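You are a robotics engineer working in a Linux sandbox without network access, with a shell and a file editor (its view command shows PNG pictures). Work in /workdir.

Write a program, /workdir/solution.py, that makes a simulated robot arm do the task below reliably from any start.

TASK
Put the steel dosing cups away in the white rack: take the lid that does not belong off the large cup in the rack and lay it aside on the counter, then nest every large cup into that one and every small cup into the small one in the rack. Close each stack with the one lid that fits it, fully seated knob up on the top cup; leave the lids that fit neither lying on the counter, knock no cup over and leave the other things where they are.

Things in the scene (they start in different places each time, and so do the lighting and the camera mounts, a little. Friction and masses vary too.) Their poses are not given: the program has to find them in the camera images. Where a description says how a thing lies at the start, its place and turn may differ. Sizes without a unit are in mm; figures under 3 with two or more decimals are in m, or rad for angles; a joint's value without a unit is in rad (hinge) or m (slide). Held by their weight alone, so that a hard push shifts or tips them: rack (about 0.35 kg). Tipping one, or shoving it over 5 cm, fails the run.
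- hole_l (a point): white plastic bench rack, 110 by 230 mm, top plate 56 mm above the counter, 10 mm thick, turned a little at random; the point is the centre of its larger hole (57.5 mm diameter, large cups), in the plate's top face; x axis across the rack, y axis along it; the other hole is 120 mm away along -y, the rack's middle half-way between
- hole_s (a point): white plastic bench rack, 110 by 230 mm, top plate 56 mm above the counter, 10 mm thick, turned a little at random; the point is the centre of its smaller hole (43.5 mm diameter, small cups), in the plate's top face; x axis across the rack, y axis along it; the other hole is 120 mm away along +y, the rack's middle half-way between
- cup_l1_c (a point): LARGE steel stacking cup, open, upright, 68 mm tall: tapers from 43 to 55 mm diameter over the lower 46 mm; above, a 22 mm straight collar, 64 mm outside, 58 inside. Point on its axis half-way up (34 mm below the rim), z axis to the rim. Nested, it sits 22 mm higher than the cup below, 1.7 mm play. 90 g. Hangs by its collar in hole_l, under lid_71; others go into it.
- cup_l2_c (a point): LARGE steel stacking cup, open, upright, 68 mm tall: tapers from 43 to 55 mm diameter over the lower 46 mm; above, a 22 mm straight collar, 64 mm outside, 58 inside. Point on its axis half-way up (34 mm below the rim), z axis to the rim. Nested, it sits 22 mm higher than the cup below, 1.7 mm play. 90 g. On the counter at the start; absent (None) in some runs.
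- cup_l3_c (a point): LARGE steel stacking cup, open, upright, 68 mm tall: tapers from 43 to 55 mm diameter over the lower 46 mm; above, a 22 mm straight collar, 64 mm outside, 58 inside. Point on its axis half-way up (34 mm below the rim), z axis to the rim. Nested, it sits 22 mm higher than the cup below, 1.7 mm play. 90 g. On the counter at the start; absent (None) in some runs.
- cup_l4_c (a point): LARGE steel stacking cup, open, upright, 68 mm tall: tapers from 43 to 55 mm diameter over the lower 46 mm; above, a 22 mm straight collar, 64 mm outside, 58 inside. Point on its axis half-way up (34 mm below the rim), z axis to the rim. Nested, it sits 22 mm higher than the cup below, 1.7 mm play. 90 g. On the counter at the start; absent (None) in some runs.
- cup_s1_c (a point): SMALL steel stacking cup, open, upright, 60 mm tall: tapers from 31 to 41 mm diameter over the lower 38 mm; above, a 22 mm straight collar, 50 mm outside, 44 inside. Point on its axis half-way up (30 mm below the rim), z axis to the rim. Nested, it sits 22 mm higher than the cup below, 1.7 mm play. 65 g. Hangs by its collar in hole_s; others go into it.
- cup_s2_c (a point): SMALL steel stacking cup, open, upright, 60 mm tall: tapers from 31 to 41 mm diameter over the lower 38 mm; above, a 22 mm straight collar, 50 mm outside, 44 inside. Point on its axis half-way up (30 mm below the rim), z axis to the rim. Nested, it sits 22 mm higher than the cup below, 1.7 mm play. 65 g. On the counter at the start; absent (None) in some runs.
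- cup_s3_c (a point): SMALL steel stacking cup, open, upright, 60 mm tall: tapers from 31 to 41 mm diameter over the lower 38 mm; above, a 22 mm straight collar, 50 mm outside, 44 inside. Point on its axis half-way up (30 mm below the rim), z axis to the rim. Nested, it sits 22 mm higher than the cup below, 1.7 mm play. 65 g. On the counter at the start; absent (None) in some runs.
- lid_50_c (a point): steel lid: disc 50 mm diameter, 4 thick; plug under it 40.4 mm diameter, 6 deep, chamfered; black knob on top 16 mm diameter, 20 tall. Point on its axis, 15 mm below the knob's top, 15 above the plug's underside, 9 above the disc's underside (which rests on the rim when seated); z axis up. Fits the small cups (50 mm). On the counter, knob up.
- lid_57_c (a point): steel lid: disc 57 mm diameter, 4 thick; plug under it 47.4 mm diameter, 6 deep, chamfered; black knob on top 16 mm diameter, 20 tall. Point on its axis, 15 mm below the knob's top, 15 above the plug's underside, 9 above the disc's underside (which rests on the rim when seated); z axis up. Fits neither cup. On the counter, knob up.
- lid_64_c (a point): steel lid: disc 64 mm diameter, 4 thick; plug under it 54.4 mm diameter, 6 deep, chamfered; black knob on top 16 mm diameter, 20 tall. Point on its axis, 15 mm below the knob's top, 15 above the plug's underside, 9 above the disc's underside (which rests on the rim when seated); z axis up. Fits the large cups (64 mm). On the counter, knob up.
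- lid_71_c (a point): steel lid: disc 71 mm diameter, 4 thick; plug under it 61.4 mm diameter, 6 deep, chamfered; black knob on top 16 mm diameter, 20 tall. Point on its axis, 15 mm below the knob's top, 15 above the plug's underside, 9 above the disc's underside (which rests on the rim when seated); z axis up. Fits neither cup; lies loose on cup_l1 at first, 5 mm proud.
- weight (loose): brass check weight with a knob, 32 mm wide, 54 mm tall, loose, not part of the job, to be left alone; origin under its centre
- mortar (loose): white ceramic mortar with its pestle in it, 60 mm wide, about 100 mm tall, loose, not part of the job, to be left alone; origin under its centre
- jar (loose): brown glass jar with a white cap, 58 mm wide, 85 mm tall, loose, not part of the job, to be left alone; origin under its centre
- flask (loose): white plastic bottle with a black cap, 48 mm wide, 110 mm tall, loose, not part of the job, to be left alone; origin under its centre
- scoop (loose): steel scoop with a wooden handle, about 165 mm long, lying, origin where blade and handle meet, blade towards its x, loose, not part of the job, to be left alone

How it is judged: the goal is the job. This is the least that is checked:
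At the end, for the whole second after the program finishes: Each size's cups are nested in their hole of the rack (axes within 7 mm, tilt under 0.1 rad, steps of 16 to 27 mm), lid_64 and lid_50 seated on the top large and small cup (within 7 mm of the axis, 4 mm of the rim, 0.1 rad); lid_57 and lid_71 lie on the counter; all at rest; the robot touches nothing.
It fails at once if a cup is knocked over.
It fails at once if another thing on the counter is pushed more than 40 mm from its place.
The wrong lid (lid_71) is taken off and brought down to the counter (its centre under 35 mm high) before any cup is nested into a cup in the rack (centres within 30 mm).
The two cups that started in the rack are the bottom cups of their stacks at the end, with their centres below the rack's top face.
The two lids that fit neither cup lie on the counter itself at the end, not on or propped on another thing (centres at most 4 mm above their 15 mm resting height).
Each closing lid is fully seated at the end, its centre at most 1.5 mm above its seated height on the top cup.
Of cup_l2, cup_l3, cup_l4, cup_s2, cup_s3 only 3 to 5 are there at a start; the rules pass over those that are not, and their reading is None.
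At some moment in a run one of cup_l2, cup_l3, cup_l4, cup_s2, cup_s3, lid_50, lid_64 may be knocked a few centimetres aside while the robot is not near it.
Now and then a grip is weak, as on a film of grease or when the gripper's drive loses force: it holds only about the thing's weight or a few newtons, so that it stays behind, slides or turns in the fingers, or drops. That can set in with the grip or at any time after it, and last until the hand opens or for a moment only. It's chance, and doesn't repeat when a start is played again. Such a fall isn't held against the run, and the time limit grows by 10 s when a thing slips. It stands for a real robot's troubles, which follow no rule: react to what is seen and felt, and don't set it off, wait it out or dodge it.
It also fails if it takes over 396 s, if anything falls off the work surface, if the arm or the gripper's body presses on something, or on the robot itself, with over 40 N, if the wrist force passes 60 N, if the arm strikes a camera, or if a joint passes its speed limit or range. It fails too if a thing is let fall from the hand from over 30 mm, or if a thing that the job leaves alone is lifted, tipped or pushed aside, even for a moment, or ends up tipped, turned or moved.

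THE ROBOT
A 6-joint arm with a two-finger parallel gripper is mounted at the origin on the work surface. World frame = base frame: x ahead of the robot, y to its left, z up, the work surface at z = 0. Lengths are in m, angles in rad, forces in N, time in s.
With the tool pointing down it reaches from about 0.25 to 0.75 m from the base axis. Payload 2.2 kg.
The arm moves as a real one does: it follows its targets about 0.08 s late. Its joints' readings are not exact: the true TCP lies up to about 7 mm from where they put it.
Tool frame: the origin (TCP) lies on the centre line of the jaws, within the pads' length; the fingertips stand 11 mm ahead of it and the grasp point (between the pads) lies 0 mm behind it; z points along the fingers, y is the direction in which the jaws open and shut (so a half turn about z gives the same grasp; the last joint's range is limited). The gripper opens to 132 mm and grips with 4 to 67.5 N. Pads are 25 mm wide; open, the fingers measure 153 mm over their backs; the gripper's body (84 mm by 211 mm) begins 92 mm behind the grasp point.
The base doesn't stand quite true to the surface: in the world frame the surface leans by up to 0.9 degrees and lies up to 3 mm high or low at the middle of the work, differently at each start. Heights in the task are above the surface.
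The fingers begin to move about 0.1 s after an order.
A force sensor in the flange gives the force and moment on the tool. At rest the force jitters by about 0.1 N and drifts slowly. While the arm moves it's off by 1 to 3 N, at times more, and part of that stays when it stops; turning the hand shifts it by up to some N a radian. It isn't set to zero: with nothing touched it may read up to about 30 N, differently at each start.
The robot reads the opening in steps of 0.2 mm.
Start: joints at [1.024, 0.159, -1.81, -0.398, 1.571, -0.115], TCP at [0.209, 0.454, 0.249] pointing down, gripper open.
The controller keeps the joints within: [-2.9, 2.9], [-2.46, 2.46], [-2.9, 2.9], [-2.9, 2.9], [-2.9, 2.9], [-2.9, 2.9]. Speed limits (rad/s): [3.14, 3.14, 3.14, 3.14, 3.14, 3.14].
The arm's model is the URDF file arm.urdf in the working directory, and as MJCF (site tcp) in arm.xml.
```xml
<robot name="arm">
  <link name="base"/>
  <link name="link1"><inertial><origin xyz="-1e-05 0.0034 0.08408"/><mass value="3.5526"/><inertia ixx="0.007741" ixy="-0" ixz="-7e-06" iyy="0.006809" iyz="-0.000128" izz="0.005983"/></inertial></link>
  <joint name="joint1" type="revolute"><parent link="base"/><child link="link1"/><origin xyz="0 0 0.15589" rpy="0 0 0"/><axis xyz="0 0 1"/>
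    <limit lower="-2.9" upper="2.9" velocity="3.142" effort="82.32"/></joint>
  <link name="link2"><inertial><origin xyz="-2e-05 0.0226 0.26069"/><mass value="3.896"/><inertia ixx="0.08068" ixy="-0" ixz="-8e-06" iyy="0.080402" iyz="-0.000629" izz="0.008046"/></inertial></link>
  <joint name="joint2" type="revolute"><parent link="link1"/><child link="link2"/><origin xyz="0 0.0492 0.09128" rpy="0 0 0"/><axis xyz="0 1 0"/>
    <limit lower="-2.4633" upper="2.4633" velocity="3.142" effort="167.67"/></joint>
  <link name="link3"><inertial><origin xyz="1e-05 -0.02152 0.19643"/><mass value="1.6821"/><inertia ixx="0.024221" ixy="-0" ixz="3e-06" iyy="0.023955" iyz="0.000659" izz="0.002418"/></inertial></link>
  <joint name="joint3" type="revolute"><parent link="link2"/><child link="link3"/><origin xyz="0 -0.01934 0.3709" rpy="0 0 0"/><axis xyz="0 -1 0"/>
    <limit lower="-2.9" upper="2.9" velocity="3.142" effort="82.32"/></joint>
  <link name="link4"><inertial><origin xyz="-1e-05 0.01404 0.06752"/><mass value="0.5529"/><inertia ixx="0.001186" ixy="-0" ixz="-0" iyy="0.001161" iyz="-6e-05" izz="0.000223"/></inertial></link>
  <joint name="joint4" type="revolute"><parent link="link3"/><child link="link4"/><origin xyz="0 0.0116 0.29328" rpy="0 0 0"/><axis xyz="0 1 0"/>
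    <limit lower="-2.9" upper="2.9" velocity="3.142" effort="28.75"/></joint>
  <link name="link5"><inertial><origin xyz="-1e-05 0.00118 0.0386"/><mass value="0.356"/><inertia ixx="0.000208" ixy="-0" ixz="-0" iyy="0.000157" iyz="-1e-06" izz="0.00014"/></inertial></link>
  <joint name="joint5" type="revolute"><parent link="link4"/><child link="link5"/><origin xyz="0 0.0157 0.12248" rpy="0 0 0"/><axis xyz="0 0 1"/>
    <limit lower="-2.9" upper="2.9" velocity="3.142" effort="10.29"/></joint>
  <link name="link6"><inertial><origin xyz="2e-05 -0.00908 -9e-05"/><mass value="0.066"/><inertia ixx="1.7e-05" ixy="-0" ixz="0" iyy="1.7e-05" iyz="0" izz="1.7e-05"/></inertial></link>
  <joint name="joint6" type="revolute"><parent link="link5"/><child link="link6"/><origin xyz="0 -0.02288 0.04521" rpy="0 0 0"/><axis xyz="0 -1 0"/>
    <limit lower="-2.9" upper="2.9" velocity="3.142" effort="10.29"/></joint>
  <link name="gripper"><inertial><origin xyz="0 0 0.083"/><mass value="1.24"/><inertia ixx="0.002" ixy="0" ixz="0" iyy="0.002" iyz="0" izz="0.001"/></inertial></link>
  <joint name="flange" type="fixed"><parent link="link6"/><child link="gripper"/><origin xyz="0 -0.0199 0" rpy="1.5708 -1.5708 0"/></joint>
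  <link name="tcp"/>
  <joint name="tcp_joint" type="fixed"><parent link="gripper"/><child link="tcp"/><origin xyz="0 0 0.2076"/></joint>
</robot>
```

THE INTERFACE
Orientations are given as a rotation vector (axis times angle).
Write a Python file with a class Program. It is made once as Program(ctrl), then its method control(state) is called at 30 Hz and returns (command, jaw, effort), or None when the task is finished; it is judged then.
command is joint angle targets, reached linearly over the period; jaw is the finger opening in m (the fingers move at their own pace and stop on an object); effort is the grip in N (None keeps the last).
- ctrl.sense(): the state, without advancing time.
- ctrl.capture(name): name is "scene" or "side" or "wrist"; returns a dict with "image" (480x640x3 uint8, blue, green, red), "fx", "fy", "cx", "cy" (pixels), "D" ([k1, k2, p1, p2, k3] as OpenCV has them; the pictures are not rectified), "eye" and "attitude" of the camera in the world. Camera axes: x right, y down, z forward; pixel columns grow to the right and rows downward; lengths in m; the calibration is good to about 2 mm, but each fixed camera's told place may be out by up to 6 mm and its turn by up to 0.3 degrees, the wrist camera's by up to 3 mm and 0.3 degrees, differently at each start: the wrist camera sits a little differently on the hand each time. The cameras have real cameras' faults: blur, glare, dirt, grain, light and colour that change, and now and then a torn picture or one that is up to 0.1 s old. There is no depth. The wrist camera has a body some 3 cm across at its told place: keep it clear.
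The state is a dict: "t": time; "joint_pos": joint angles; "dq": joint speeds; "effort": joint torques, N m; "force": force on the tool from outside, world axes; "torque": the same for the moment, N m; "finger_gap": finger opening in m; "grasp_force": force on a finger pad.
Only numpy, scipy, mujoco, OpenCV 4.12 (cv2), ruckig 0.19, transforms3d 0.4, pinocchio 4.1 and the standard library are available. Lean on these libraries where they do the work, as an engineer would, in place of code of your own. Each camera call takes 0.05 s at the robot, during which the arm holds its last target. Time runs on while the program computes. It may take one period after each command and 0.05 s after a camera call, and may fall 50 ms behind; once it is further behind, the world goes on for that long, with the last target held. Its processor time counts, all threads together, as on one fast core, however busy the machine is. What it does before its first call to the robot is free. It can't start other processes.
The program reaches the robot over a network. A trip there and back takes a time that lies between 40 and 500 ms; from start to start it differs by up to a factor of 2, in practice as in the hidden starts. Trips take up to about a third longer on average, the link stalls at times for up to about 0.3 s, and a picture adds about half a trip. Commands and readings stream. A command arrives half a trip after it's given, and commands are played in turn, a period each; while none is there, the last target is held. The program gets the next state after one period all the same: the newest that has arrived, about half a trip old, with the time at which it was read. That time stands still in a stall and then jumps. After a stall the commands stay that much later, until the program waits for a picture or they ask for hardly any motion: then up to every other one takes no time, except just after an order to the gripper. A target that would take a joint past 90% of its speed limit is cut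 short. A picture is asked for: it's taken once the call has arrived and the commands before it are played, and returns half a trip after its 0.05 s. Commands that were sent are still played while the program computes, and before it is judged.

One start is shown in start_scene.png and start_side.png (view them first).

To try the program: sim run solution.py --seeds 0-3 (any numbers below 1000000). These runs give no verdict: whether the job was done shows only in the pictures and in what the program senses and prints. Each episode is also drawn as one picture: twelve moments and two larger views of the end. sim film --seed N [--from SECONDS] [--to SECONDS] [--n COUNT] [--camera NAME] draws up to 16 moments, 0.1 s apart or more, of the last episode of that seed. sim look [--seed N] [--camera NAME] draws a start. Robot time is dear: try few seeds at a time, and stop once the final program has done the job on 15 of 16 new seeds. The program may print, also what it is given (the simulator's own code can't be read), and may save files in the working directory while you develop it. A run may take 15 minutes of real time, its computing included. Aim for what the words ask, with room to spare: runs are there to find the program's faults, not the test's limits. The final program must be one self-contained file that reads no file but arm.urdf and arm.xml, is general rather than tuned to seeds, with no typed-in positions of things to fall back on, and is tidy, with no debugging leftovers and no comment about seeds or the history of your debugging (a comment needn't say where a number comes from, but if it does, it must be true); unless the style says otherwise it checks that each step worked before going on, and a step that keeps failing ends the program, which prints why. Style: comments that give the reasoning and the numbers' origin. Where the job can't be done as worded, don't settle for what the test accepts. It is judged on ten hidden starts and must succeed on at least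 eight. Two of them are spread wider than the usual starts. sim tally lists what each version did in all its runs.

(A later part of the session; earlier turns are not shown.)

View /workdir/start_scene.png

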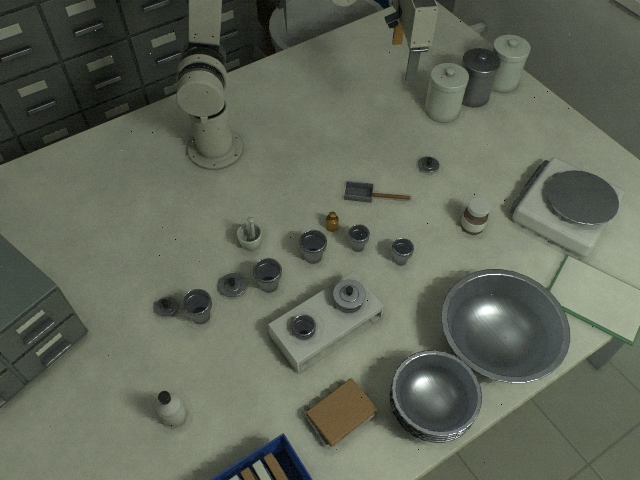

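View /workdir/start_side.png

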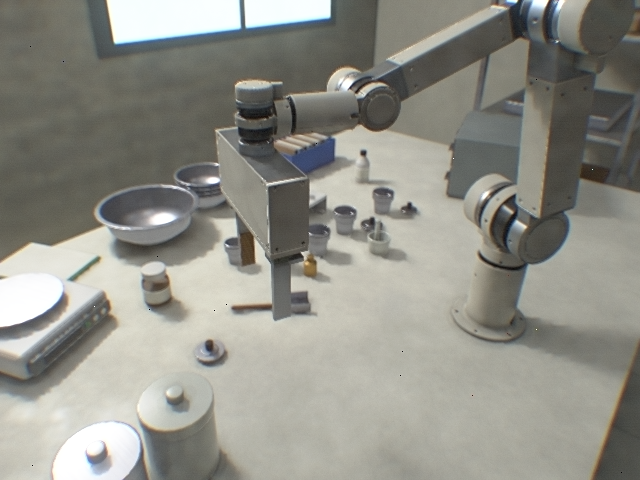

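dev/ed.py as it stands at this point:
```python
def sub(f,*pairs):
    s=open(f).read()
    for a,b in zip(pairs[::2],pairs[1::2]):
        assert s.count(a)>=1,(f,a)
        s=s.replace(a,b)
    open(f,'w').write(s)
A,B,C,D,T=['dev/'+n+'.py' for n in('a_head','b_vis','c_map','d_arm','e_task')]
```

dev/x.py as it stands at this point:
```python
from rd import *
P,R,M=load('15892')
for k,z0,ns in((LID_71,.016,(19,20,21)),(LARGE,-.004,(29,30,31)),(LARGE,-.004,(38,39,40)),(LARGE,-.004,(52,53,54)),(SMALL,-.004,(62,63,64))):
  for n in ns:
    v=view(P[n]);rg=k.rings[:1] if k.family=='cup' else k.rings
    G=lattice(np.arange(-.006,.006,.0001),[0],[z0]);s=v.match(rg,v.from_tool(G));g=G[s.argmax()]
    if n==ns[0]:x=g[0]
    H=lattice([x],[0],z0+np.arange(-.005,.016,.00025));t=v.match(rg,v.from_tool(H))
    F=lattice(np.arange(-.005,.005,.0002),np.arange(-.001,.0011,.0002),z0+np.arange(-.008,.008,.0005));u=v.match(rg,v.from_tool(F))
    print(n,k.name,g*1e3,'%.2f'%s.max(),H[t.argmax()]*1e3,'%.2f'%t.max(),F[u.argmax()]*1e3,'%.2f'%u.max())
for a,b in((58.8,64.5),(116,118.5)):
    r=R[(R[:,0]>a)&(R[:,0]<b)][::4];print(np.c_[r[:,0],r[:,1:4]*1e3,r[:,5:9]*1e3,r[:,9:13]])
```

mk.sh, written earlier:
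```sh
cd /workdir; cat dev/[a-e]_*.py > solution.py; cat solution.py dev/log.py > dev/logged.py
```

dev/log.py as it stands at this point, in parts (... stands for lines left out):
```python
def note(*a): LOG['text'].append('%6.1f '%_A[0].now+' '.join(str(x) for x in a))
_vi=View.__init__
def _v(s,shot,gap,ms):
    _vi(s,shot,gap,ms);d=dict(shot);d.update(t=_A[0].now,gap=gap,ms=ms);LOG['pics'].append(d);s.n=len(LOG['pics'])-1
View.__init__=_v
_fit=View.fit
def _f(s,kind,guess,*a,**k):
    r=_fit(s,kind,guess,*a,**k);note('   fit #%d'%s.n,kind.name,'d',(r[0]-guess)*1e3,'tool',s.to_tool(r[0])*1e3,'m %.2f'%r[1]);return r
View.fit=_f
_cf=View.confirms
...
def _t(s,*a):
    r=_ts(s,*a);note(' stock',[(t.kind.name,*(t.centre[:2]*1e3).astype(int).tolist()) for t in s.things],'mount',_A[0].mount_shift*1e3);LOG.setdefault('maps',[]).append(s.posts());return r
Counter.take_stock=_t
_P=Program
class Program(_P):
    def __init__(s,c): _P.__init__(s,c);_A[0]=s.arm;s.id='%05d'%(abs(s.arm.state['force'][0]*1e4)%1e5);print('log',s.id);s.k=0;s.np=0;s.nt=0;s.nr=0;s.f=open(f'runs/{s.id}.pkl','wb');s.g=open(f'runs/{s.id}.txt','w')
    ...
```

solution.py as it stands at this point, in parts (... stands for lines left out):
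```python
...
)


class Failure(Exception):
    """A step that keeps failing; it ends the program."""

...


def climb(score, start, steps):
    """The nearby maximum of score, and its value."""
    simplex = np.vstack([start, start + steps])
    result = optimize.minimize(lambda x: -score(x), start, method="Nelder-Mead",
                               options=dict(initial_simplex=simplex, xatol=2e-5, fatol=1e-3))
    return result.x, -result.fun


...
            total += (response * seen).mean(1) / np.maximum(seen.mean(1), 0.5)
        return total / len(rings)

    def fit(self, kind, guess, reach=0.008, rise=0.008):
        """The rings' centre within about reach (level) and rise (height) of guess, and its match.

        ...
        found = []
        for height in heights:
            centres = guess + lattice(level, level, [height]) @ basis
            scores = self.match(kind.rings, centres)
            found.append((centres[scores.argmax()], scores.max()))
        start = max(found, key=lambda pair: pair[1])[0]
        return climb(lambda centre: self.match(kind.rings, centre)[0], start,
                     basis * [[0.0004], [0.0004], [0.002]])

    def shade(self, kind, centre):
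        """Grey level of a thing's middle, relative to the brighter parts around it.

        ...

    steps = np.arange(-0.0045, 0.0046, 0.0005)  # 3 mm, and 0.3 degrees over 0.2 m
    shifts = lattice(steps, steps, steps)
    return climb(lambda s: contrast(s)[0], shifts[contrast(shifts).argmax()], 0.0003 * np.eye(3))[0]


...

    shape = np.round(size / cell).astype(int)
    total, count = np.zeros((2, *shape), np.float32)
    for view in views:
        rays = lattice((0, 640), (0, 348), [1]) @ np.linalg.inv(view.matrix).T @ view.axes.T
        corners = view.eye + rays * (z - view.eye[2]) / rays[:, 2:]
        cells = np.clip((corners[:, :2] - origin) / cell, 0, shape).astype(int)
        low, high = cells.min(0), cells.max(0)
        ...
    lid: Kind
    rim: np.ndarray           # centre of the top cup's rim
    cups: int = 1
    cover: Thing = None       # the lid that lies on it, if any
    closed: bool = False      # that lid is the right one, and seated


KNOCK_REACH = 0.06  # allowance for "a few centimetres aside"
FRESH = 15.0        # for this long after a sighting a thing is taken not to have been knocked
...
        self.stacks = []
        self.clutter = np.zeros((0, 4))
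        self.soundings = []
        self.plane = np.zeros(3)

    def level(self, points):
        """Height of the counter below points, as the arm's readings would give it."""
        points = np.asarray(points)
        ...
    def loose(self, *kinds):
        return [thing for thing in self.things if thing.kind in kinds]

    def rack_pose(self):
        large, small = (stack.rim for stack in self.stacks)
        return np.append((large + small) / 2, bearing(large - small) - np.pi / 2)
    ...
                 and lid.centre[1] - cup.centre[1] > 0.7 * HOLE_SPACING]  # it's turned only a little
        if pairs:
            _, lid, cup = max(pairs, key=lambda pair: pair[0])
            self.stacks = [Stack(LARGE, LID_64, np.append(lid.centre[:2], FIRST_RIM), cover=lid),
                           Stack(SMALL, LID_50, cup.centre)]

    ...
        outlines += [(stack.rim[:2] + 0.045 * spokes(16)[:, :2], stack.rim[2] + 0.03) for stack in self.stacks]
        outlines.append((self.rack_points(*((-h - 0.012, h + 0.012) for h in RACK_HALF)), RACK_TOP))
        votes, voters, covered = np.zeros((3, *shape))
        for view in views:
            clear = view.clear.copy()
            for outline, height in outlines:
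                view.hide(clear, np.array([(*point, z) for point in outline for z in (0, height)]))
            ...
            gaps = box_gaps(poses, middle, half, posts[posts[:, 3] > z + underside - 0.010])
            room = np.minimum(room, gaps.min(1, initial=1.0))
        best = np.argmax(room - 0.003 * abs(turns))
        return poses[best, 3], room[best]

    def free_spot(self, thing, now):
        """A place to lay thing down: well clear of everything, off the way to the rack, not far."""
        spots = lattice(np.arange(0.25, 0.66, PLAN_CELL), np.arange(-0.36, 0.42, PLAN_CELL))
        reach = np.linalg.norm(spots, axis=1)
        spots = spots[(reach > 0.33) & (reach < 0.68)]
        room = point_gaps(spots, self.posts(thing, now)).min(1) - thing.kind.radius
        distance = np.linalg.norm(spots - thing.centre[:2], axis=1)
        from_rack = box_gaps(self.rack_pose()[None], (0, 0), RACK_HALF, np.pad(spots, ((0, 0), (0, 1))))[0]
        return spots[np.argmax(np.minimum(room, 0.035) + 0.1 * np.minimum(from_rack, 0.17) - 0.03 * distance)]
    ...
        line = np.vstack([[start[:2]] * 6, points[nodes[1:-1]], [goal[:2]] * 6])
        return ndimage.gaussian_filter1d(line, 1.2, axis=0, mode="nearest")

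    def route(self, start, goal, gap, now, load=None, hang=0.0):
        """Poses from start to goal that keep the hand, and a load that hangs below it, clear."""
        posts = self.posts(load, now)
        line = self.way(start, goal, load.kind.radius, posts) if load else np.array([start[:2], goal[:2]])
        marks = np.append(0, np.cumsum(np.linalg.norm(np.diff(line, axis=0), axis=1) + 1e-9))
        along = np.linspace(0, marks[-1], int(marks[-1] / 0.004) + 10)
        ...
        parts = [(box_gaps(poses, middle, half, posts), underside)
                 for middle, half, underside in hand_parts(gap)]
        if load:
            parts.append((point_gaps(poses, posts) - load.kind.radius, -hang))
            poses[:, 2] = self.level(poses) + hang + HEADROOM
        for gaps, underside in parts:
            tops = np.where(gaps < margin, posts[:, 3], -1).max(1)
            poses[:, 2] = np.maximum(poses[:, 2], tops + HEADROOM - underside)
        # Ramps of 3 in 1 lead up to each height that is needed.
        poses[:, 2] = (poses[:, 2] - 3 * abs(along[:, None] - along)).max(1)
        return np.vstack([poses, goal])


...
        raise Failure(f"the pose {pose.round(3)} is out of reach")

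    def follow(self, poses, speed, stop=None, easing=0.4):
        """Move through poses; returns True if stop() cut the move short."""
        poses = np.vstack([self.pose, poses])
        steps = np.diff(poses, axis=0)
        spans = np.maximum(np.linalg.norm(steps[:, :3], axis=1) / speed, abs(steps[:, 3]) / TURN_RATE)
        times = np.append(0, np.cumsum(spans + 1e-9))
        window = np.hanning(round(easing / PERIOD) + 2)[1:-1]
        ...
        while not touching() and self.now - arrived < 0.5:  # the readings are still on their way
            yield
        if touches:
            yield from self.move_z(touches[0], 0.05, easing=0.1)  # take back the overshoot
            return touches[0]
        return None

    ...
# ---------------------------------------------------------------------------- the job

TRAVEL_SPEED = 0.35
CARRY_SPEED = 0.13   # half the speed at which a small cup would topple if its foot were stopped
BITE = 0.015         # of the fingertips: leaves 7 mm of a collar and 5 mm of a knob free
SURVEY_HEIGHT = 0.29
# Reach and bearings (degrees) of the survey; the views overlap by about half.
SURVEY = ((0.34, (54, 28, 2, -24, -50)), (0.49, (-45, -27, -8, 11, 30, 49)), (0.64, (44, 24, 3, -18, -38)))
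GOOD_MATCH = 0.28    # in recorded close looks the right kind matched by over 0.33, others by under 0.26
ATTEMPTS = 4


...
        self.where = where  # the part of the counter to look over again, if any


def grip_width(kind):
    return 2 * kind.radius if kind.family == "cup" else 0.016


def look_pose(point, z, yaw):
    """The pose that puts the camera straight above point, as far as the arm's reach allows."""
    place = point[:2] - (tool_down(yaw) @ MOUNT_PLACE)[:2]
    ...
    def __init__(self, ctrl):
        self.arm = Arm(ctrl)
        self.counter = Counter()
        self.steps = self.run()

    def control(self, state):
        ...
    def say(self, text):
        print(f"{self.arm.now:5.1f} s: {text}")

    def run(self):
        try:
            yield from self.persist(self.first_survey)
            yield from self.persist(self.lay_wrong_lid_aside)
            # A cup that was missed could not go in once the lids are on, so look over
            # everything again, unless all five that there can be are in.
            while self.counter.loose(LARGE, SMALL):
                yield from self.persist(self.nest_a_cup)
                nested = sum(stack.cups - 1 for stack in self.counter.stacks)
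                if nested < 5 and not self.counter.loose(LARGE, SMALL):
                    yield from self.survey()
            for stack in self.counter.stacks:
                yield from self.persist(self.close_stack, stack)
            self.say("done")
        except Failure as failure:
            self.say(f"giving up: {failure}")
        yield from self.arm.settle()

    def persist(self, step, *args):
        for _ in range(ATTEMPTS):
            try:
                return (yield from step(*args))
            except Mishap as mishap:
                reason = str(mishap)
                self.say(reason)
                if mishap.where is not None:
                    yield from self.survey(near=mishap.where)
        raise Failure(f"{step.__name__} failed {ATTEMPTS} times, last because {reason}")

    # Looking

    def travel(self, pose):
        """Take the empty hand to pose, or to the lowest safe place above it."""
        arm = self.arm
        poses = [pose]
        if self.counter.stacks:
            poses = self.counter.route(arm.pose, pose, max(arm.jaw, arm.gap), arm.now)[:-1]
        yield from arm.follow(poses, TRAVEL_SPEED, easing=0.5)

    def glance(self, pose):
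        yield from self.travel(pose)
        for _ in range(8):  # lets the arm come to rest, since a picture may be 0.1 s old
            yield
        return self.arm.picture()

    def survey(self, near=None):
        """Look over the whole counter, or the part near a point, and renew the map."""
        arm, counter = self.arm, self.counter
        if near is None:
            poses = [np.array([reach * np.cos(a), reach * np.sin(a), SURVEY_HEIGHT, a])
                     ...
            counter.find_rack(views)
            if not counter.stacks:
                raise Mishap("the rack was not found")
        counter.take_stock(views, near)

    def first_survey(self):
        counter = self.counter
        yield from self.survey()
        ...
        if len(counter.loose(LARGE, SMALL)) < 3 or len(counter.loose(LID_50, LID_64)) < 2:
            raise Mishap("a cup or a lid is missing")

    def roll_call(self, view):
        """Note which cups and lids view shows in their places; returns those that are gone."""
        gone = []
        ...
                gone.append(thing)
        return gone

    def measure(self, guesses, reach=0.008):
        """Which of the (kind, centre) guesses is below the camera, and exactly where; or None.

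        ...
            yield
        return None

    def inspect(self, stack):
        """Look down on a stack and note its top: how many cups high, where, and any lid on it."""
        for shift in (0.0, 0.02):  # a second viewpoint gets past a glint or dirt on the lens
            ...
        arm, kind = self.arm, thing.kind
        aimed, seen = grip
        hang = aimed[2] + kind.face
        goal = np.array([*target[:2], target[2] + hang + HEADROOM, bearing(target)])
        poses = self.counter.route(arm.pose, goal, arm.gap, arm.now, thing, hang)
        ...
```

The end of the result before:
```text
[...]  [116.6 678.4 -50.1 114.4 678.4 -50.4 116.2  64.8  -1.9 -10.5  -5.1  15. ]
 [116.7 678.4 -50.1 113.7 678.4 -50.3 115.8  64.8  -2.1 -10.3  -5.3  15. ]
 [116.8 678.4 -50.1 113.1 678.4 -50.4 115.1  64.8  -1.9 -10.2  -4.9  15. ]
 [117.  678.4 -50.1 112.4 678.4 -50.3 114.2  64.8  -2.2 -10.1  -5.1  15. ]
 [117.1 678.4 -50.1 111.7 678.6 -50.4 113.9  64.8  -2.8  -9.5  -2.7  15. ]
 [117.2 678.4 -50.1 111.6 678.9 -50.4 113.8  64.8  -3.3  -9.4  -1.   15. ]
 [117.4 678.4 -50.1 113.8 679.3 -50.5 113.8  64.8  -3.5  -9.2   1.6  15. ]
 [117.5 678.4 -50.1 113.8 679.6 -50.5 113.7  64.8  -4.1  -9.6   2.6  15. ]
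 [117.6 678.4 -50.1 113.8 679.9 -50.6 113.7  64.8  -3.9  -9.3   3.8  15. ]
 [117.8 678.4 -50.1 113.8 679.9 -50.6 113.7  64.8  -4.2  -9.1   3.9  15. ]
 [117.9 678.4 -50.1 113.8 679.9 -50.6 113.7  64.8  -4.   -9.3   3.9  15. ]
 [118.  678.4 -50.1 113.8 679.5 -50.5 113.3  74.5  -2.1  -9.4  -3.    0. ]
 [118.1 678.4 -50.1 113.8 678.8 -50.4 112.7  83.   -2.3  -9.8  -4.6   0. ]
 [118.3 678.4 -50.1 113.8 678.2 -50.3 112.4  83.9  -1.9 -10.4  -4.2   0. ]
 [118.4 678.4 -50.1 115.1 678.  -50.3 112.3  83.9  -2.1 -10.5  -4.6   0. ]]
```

```bash
cd /workdir; cat > dev/x.py <<'E'
from ed import *
sub(B,'''    def fit(self, kind, guess, reach=0.008, rise=0.008):''','''    def fit(self, rings, guess, reach=0.008, rise=0.008):''',
"self.match(kind.rings, centres)","self.match(rings, centres)",
'''        return climb(lambda centre: self.match(kind.rings, centre)[0], start,
                     basis * [[0.0004], [0.0004], [0.002]])
''','''        centre = climb(lambda point: self.match(rings, point)[0], start, basis * [[0.0004], [0.0004], [0.002]])
        # The geometric mean, so that one ring that fits by chance isn't enough.
        matches = [max(self.match([ring], centre)[0], 0.0) for ring in rings]
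        return centre, np.prod(matches) ** (1 / len(rings))
''',"0.0003 * np.eye(3))[0]","0.0003 * np.eye(3))")
sub(A,"maximum of score, and its value.","maximum of score.","return result.x, -result.fun","return result.x")
sub(C,'''        for gaps, underside in parts:
            tops = np.where(gaps < margin, posts[:, 3], -1).max(1)
            poses[:, 2] = np.maximum(poses[:, 2], tops + HEADROOM - underside)
        # Ramps of 3 in 1 lead up to each height that is needed.
        poses[:, 2] = (poses[:, 2] - 3 * abs(along[:, None] - along)).max(1)
''','''        needed = HEADROOM + np.max([np.where(gaps < margin, posts[:, 3], -1).max(1) - underside
                                    for gaps, underside in parts], 0)
        # Ramps of 3 in 1 lead up to each height that is needed.
        poses[:, 2] = np.maximum(poses[:, 2], (needed - 3 * abs(along[:, None] - along)).max(1))
''',"        return np.vstack([poses, goal])","        return poses",'"""Poses from start to goal that keep the hand, and a load that hangs below it, clear."""','"""Poses from start to goal, or to above it, that keep the hand and any load clear."""',
"    closed: bool = False      # that lid is the right one, and seated\n","")
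sub(D,'''            yield from self.move_z(touches[0], 0.05, easing=0.1)  # take back the overshoot
''','''            # Take the load off again: 15 N were seen to push this arm 2 mm outward.
            yield from self.move_z(touches[0] + 0.0012, 0.05, easing=0.1)
''',"""        spans = np.maximum(np.linalg.norm(steps[:, :3], axis=1) / speed, abs(steps[:, 3]) / TURN_RATE)""",
"""        spans = np.maximum(np.linalg.norm(steps[:, :3] / speed, axis=1), abs(steps[:, 3]) / TURN_RATE)""",
'"""Move through poses; returns','"""Move through poses at a speed, or one for each axis; returns')
s=open(T).read()
i=s.index("    def inspect(");s=s[:i]+'''    def inspect(self, stack, height=0.075):
        """Look down on a stack and note its top: how many cups high, where, and any lid on it."""
        guesses = [(stack.cup, stack.rim), (stack.cup, stack.rim + COLLAR * UP),
                   (stack.lid, stack.rim + (stack.lid.face - PLUG) * UP)]
        if stack.cup is LARGE and stack.cups == 1:
            guesses.append((LID_71, stack.rim + LID_71.face * UP))
        top = yield from self.measure(guesses, stack.rim[2] + height, bearing(stack.rim))
        if not top:
            return False
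        if top.kind is stack.cup:
            stack.cups += round((top.centre[2] - stack.rim[2]) / COLLAR)
            tall = FIRST_RIM + (stack.cups - 1) * COLLAR
            self.counter.add_sounding(top.centre - tall * UP)
            stack.rim = np.append(top.centre[:2], self.counter.level(top.centre) + tall)
            stack.cover = None
        else:
            stack.cover = top
        stack.measured = True
        return True

    def check_surroundings(self, point):
        """Look over the things around point from high up, to notice any that has moved."""
        self.arm.jaw = OPEN
        view = yield from self.glance(look_pose(point, SURVEY_HEIGHT, bearing(point)))
        gone = self.roll_call(view) and self.roll_call(self.arm.picture())
        if gone:
            raise Mishap(f"a {gone[0].kind.name} is no longer where it was", gone[0].centre)

    def sight_load(self, kind):
        """How far forward of the jaws' centre line a held thing appears; NaN if it doesn't show."""
        rings = kind.rings
        if kind.family == "cup":  # from the side only the rim's inner edge is reliable
            rings = ((rings[0][0] + 0.0005, RISE),)
        yield from self.arm.settle(0.002)
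        for _ in range(2):
            view = self.arm.picture()
            depth = hang(kind) - kind.face
            centre, match = view.fit(rings, view.from_tool(np.array([0.002, 0, depth])), 0.006, 0.004)
            if match > 0.2:
                eye, centre = view.to_tool(view.eye), view.to_tool(centre)
                return eye[0] + (centre[0] - eye[0]) * (depth - eye[2]) / (centre[2] - eye[2])
            yield
        return np.nan

    def sinking(self, kind):
        """How far the load has slid down the fingers since it was gripped; NaN if it doesn't show."""
        # The camera looks at it aslant, so sinking makes it appear further forward.
        slant = MOUNT_PLACE[0] / (hang(kind) - kind.face - MOUNT_PLACE[2])
        return ((yield from self.sight_load(kind)) - self.gripped_at) / slant

    # Handling

    def pick(self, thing):
        """Grip a cup by its collar or a lid by its knob, lift it just clear and see that it came."""
        arm, counter, kind = self.arm, self.counter, thing.kind
        yield from self.check_surroundings(thing.centre)
        width, above_rings = grip_width(kind), hang(kind) - kind.face
        for spare in (0.020, 0.010):
            yaw, room = counter.grasp_yaw(thing, thing.centre[2] + above_rings, width + spare)
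            if room > 0.008:
                break
        arm.jaw = width + spare
        found = yield from self.measure([(kind, thing.centre)], thing.centre[2] + 0.065, yaw)
        if not found:
            raise Mishap(f"the {kind.name} doesn't show from close by", thing.centre)
        thing.centre, thing.seen = found.centre, found.seen
        if counter.rack_gap(thing.centre) > 0:
            counter.add_sounding(found.centre - kind.face * UP)
            thing.centre[2] = counter.level(found.centre) + kind.face

        z = thing.centre[2] + above_rings
        yield from self.travel(np.array([*thing.centre[:2], z + BITE + 0.025, yaw]), 0.15)
        yield from arm.move_z(z + BITE + 0.008, 0.08)
        yield from arm.settle(0.001)
        if (yield from arm.feel_down(z, 0.025, 4.0)) is not None:
            yield from arm.move_z(z + 0.06, 0.06)
            raise Mishap(f"the fingers met something beside the {kind.name}", thing.centre)
        yield from arm.close_jaw(width)
        if abs(arm.gap - width) < 0.003:
            self.gripped_at = yield from self.sight_load(kind)
            yield from arm.move_z(z + 0.010, 0.04)
            if abs((yield from self.sinking(kind))) < 0.004:
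                counter.forget(thing)
                return
            yield from arm.feel_down(z, 2 * TOUCH_SPEED, TOUCH)
        yield from self.release(width + spare)
        raise Mishap(f"the {kind.name} did not come up with the hand")

    def dropped(self, kind):
        return self.arm.gap < grip_width(kind) - 0.005

    def check_grip(self, kind):
        arm = self.arm
        if self.dropped(kind):
            where = arm.place()
            for stack in self.counter.stacks:
                stack.measured &= apart(stack.rim, where) > 0.10
            raise Mishap(f"the {kind.name} slipped out of the hand", where)

    def carry(self, kind, target):
        """Bring the load above target; returns how far it has sunk in the fingers by then."""
        arm = self.arm
        goal = np.array([*target[:2], target[2] + hang(kind) + HEADROOM, bearing(target)])
        poses = self.counter.route(arm.pose, goal, arm.gap, arm.now, kind)
        yield from arm.follow([*poses, goal], CARRY_SPEED, lambda: self.dropped(kind))
        self.check_grip(kind)
        sunk = yield from self.sinking(kind)
        self.check_grip(kind)
        return sunk if sunk > 0.003 else 0.0  # less is within the error of seeing it

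    def lower(self, kind, z, doubt):
        """Lower the load until it rests, which is expected at z; returns how much higher it did."""
        arm = self.arm
        touch = yield from arm.feel_down(z + doubt, 0.035, 4.0)
        if touch is None:
            touch = yield from arm.feel_down(z - doubt, TOUCH_SPEED, TOUCH)
        self.check_grip(kind)
        return -doubt if touch is None else touch - z

    def release(self, gap):
        arm = self.arm
        yield from arm.settle(0.001)
        yield from arm.set_jaw(gap)
        yield from arm.move_z(arm.pose[2] + BITE + HEADROOM, 0.06)

    def lay_down(self, kind):
        """Set the load on a free part of the counter and see that it lies there."""
        arm, counter = self.arm, self.counter
        spot = counter.free_spot(kind, arm.pose, arm.now)
        spot = np.append(spot, counter.level(spot))
        sunk = yield from self.carry(kind, spot)
        spot[2] += yield from self.lower(kind, spot[2] + hang(kind) + sunk, 0.011)
        yield from self.release(grip_width(kind) + 0.016)
        thing = yield from self.measure([(kind, spot + kind.face * UP)], spot[2] + kind.face + 0.065, arm.pose[3])
        if not thing:
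            raise Mishap(f"the {kind.name} isn't where it was put down", spot)
        counter.things.append(thing)
        counter.add_sounding(thing.centre - kind.face * UP)

    def insert(self, kind, stack, depth, leeway):
        """Lower the load into the top cup, and let go once it's felt to rest at its full depth."""
        arm = self.arm
        for _ in range(3):
            if stack.measured or (yield from self.inspect_with_load(kind, stack)):
                sunk = yield from self.carry(kind, stack.rim)
                proud = yield from self.lower(kind, stack.rim[2] - depth + hang(kind) + sunk, PLUG + 0.002)
                stack.measured = False
                if proud < leeway:
                    yield from self.release(grip_width(kind) + 0.016)
                    return
                self.say(f"the {kind.name} stopped {1000 * proud:.0f} mm too high; aiming again")
        yield from arm.move_z(stack.rim[2] + hang(kind) + HEADROOM, 0.04)
        yield from self.lay_down(kind)
        raise Mishap(f"the {kind.name} would not go in")

    def inspect_with_load(self, kind, stack):
        height = max(0.075, hang(kind) + HEADROOM)
        yield from self.arm.move_z(stack.rim[2] + height, 0.05)
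        self.check_grip(kind)
        return (yield from self.inspect(stack, height))

    # The steps

    def lay_wrong_lid_aside(self, stack):
        yield from self.pick(stack.cover)
        yield from self.lay_down(LID_71)
        self.say("the wrong lid lies on the counter")

    def nest(self, cup):
        stack = self.counter.stacks[cup.kind is SMALL]
        before = stack.cups
        yield from self.pick(cup)
        # A cup that is all but in slides the rest of the way by itself.
        yield from self.insert(cup.kind, stack, cup.kind.height - COLLAR, 0.012)
        if not (yield from self.inspect(stack, COLLAR + 0.075)) or stack.cups == before:
            raise Mishap(f"the {cup.kind.name} doesn't show on its stack")
        self.say(f"{stack.cups} {cup.kind.name}s are stacked")

    def close(self, stack):
        lid = stack.lid
        yield from self.pick(stack.cover or self.counter.loose(lid)[0])
        # A plug that catches on the rim stops 5 to 6 mm high, and over 1.8 mm off the axis.
        yield from self.insert(lid, stack, PLUG, 0.0028)
        if not (yield from self.inspect(stack)) or not stack.cover:
            raise Mishap(f"{lid.name} doesn't show on its stack")
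        error = stack.cover.centre - stack.rim - (lid.face - PLUG) * UP
        if np.hypot(*error[:2]) > 0.003 or error[2] > 0.004:
            raise Mishap(f"{lid.name} doesn't look seated")
        stack.closed = True
        self.say(f"the {stack.cup.name}s are closed with {lid.name}")
'''
i=s.index("    def run(self)");j=s.index("    # Looking")
s=s[:i]+'''    def run(self):
        try:
            mishaps, disturbed = 0, None
            while not (self.counter.stacks and all(stack.closed for stack in self.counter.stacks)):
                try:
                    if disturbed is not None:
                        yield from self.survey(near=disturbed)
                    yield from self.next_step()
                    mishaps, disturbed = 0, None
                except Mishap as mishap:
                    self.say(mishap)
                    mishaps, disturbed = mishaps + 1, mishap.where
                    if mishaps == ATTEMPTS:
                        raise Failure(f"a step failed {ATTEMPTS} times, last because {mishap}") from None
            self.say("done")
        except Failure as failure:
            self.say(f"giving up: {failure}")
        yield from self.arm.settle()

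    def next_step(self):
        """Bring what is known up to date, then move one thing to where it belongs."""
        counter = self.counter
        if not counter.stacks:
            yield from self.survey()
        for stack in counter.stacks:
            if not stack.measured and not (yield from self.inspect(stack)):
                raise Mishap(f"the top of the {stack.cup.name}s can't be made out")
        # A cup that was overlooked couldn't go in once the lids are on. So look over everything
        # again before that, unless all five that there can be are in.
        if not counter.loose(LARGE, SMALL) and not self.recounted:
            self.recounted = True
            if counter.cups_known() < 5:
                yield from self.survey()
        if counter.missing():
            yield from self.survey()
        if counter.missing():
            raise Mishap(f"{counter.missing()} can't be found standing upright anywhere")

        large = counter.stacks[0]
        cups = counter.loose(LARGE, SMALL)
        if large.cover and large.cover.kind is LID_71:
            yield from self.lay_wrong_lid_aside(large)
        elif cups:  # the nearest first, which clears the way for the others
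            yield from self.nest(min(cups, key=lambda cup: counter.rack_gap(cup.centre)))
        else:
            yield from self.close(next(stack for stack in counter.stacks if not stack.closed))

'''+s[j:]
i=s.index("    def first_survey");j=s.index("    def roll_call");s=s[:i]+s[j:]
i=s.index("    def measure(");j=s.index("    def inspect(")
s=s[:i]+'''    def measure(self, guesses, z, yaw):
        """Look straight down from height z: which of the (kind, centre) guesses is there, and where?

        Two pictures in a row must agree, since one may be torn or old. If they don't, other
        viewpoints may get past a glint or dirt on the lens. Returns a Thing, or None.
        """
        for aside in (0.0, 0.03, -0.03):
            yield from self.travel(look_pose(guesses[0][1] + aside * tool_down(yaw)[:, 1], z, yaw))
            yield from self.arm.settle()
            last = None
            for _ in range(3):
                view = self.arm.picture()
                best = view.best_of(guesses)
                if best and last and last.kind is best.kind and (abs(last.centre - best.centre) < AGREED).all():
                    self.roll_call(view)
                    return Thing(best.kind, (last.centre + best.centre) / 2, self.arm.now)
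                last = best or last
                yield
        return None

'''+s[j:]
open(T,'w').write(s)
sub(T,"def travel(self, pose):","def travel(self, pose, speed=TRAVEL_SPEED):","arm.now)[:-1]","arm.now)","follow(poses, TRAVEL_SPEED","follow(poses, speed",
"""            for view in views:
                view.set_mount(np.zeros(3))
            arm.mount_shift = find""","            arm.mount_shift = arm.mount_shift + find",
"        counter.take_stock(views, near)\n","        counter.take_stock(views, near)\n        self.say(\"on the counter: \" + \", \".join(sorted(thing.kind.name for thing in counter.things)))\n",
"CARRY_SPEED = 0.13   # half the speed at which a small cup would topple if its foot were stopped\nBITE = 0.015         # of the fingertips: leaves 7 mm of a collar and 5 mm of a knob free\n",
"# Level: half the speed at which a small cup would topple if its foot were stopped.\n# Upward: slower, as the hand was seen to stray 4 mm when rising at 0.12 m/s.\nCARRY_SPEED = np.array([0.13, 0.13, 0.09])\nTOUCH = 1.5  # about three times the force's jitter in a slow move\n",
"GOOD_MATCH = 0.28    # in recorded close looks the right kind matched by over 0.33, others by under 0.26\nATTEMPTS = 4","AGREED = np.array([0.0007, 0.0007, 0.004])\nATTEMPTS = 5",
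"        self.steps = self.run()","        self.recounted = False\n        self.gripped_at = np.nan\n        self.steps = self.run()",
'''def grip_width(kind):
    return 2 * kind.radius if kind.family == "cup" else 0.016


''',"")
sub(A,"class Failure(",'''BITE = 0.015  # how far down a thing the fingertips go: leaves 7 mm of a collar, 5 mm of a knob free


def grip_width(kind):
    return 2 * kind.radius if kind.family == "cup" else 0.016


def hang(kind):
    """How far a held thing's underside is below the TCP."""
    return kind.height - BITE + TIP


class Failure(''',")\n\n\nBITE",")\n\nBITE")
sub(B,"    def shade(",'''    def best_of(self, guesses):
        """The one of the (kind, centre) guesses that fits best, as a Thing; None if none does."""
        best, best_match = None, 0.25  # in recorded close looks the right kind matched by 0.3 to 0.6
        for kind, guess in guesses:
            centre, match = self.fit(kind.rings, guess)
            # A lid of the next size fits too, but only at a height that is out by over 20 mm.
            if match > best_match and abs(centre[2] - guess[2]) < 0.015:
                best, best_match = Thing(kind, centre), match
        return best

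    def shade(''')
sub(C,"    cover: Thing = None       # the lid that lies on it, if any\n","    cover: Thing = None       # the lid that lies on it, if any\n    measured: bool = False    # its top was seen from close by, and not touched since\n    closed: bool = False      # its own lid was felt and seen to be seated\n",
"        self.plane = np.zeros(3)\n","        self.plane = np.zeros(3)\n        self.cups_expected = 3  # the fewest that a start has on the counter\n",
"    def rack_pose(",'''    def forget(self, thing):
        """Take a thing off the map, as the hand has it."""
        self.things = [other for other in self.things if other is not thing]
        for stack in self.stacks:
            if stack.cover is thing:
                stack.cover, stack.measured = None, False
        if thing.kind.family == "cup":
            self.cups_expected = max(self.cups_expected, self.cups_nested() + 1)

    def cups_nested(self):
        return sum(stack.cups - 1 for stack in self.stacks)

    def cups_known(self):
        return self.cups_nested() + len(self.loose(LARGE, SMALL))

    def missing(self):
        """The name of something that belongs to the job but is nowhere on the map, if any."""
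        if self.cups_known() < self.cups_expected:
            return "a cup"
        covers = [stack.cover.kind for stack in self.stacks if stack.cover]
        return next((lid.name for lid in (LID_50, LID_64, LID_71) if lid not in covers and not self.loose(lid)), None)

    def rack_pose(''',
'''    def free_spot(self, thing, now):
        """A place to lay thing down:''','''    def free_spot(self, kind, start, now):
        """A place to lay a thing down:''',"self.posts(thing, now)).min(1) - thing.kind.radius","self.posts(now=now)).min(1) - kind.radius","spots - thing.centre[:2]","spots - start[:2]",
"load=None, hang=0.0):","load=None):","self.posts(load, now)","self.posts(now=now)","load.kind.radius","load.radius","-hang))","-hang(load)))","+ hang + HEADROOM","+ hang(load) + HEADROOM",
"cover=lid)","cover=lid, measured=True)")
sub('dev/log.py',"d=dict(shot);","d=dict(shot);d['image']=cv2.imencode('.jpg',d['image'],[1,97])[1];","'   fit #%d'%s.n,kind.name,","'   fit #%d'%s.n,'%s%.0f'%(kind[-1][1],kind[-1][0]*2e3),","r=_fit(s,kind,guess,*a,**k);note(","r=_fit(s,kind,guess,*a,**k);(r[1]>.18 or a) and note(",
"_P=Program","""def wrap(n):
    f=getattr(Program,n)
    def g(s,*a):
        r=yield from f(s,*a);note('  ',n,'%.1f'%(r*1e3),'gap %.1f'%(s.arm.gap*1e3));return r
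    setattr(Program,n,g)
wrap('sinking');wrap('lower')
_P=Program""")
sub('dev/rd.py',"            P+=a;","            for p in a:p['image']=cv2.imdecode(p['image'],1)\n            P+=a;")
E
python3 dev/x.py && sh dev/mk.sh && rm runs/* && time sim run dev/logged.py --seeds 2-5
```

```text
seed 2: ran (311.38 s, 45.32 s of it while the program computed)
  peaks (forces smoothed over 0.04 s; joint_speed as a share of its limit): {'wrist_N': 18.96, 'joint_speed': 0.46}
  printed:
    log 04281
     30.5 s: on the counter: flask, jar, large cup, large cup, lid_50, lid_57, lid_64, mortar, small cup, small cup, weight
     74.1 s: the wrong lid lies on the counter
     81.2 s: a lid_64 is no longer where it was
     88.2 s: on the counter: flask, jar, large cup, large cup, lid_50, lid_57, lid_64, lid_71, mortar, small cup, small cup, weight
    117.9 s: 2 small cups are stacked
    149.6 s: the small cup doesn't show on its stack
    181.8 s: the large cup doesn't show on its stack
    213.6 s: on the counter: flask, jar, large cup, lid_50, lid_57, lid_64, lid_71, mortar, weight
    213.6 s: a cup can't be found standing upright anywhere
    256.4 s: on the counter: flask, jar, large cup, lid_50, lid_57, lid_64, lid_71, mortar, weight
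    256.4 s: a cup can't be found standing upright anywhere
    299.0 s: on the counter: flask, jar, large cup, lid_50, lid_57, lid_64, lid_71, mortar, weight
    299.0 s: a cup can't be found standing upright anywhere
    299.0 s: giving up: a step failed 5 times, last because a cup can't be found standing upright anywhere
seed 3: ran (355.09 s, 29.95 s of it while the program computed)
  peaks (forces smoothed over 0.04 s; joint_speed as a share of its limit): {'wrist_N': 29.78, 'joint_speed': 0.47}
  printed:
    log 51556
     27.0 s: on the counter: flask, jar, large cup, large cup, large cup, lid_50, lid_57, lid_64, mortar, small cup, weight
     67.2 s: the wrong lid lies on the counter
     72.8 s: a lid_64 is no longer where it was
     79.4 s: on the counter: flask, jar, large cup, large cup, large cup, lid_50, lid_57, lid_64, lid_71, mortar, small cup, weight
    107.1 s: 2 small cups are stacked
    134.7 s: the large cup doesn't show on its stack
    153.9 s: the large cup stopped 19 mm too high; aiming again
    162.4 s: the large cup stopped 19 mm too high; aiming again
    171.5 s: the large cup stopped 19 mm too high; aiming again
    186.6 s: the large cup would not go in
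    219.1 s: 3 large cups are stacked
    250.8 s: 4 large cups are stacked
    278.9 s: on the counter: flask, jar, lid_50, lid_57, lid_64, lid_71, mortar, weight
    317.6 s: the large cups are closed with lid_64
    337.8 s: the lid_50 stopped 6 mm too high; aiming again
    353.3 s: the small cups are closed with lid_50
    353.3 s: done
seed 4: ran (378.67 s, 64.62 s of it while the program computed)
  peaks (forces smoothed over 0.04 s; joint_speed as a share of its limit): {'wrist_N': 18.83, 'joint_speed': 0.46}
  printed:
    log 29007
     29.8 s: on the counter: flask, jar, large cup, lid_50, lid_57, lid_64, mortar, small cup, small cup, weight
     72.4 s: the wrong lid lies on the counter
    105.7 s: 2 small cups are stacked
    134.8 s: 3 small cups are stacked
    167.9 s: the large cup doesn't show on its stack
    198.9 s: on the counter: flask, jar, lid_50, lid_57, lid_64, lid_71, mortar, weight
    240.2 s: on the counter: flask, jar, lid_50, lid_57, lid_64, lid_71, mortar, weight
    240.2 s: a cup can't be found standing upright anywhere
    282.1 s: on the counter: flask, jar, lid_50, lid_57, lid_64, lid_71, mortar, weight
    282.1 s: a cup can't be found standing upright anywhere
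    324.0 s: on the counter: flask, jar, lid_50, lid_57, lid_64, lid_71, mortar, weight
    324.0 s: a cup can't be found standing upright anywhere
    366.3 s: on the counter: flask, jar, lid_50, lid_57, lid_64, lid_71, mortar, weight
    366.3 s: a cup can't be found standing upright anywhere
    366.3 s: giving up: a step failed 5 times, last because a cup can't be found standing upright anywhere
seed 5: ran (301.07 s, 24.89 s of it while the program computed)
  peaks (forces smoothed over 0.04 s; joint_speed as a share of its limit): {'wrist_N': 10.63, 'joint_speed': 0.49}
  printed:
    log 24430
     26.2 s: on the counter: flask, jar, large cup, large cup, lid_50, lid_57, lid_64, mortar, small cup, weight
     64.0 s: the wrong lid lies on the counter
     91.8 s: 2 small cups are stacked
     94.3 s: a lid_64 is no longer where it was
    100.3 s: on the counter: flask, jar, large cup, large cup, lid_50, lid_57, lid_64, lid_71, mortar, weight
    128.0 s: 2 large cups are stacked
    154.5 s: 3 large cups are stacked
    181.7 s: on the counter: flask, jar, lid_50, lid_57, lid_64, lid_71, mortar, weight
    217.4 s: the large cups are closed with lid_64
    234.1 s: the lid_50 did not come up with the hand
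    250.5 s: the lid_50 did not come up with the hand
    266.8 s: the lid_50 did not come up with the hand
    282.9 s: the lid_50 did not come up with the hand
    299.1 s: the lid_50 did not come up with the hand
    299.1 s: giving up: a step failed 5 times, last because the lid_50 did not come up with the hand
seed 2 drawn, picture: /workdir/pics/film_13_2.png
seed 3 drawn, picture: /workdir/pics/film_13_3.png
seed 4 drawn, picture: /workdir/pics/film_13_4.png
seed 5 drawn, picture: /workdir/pics/film_13_5.png
4 run

real	13m17.808s
user	0m0.034s
sys	0m0.005s
```

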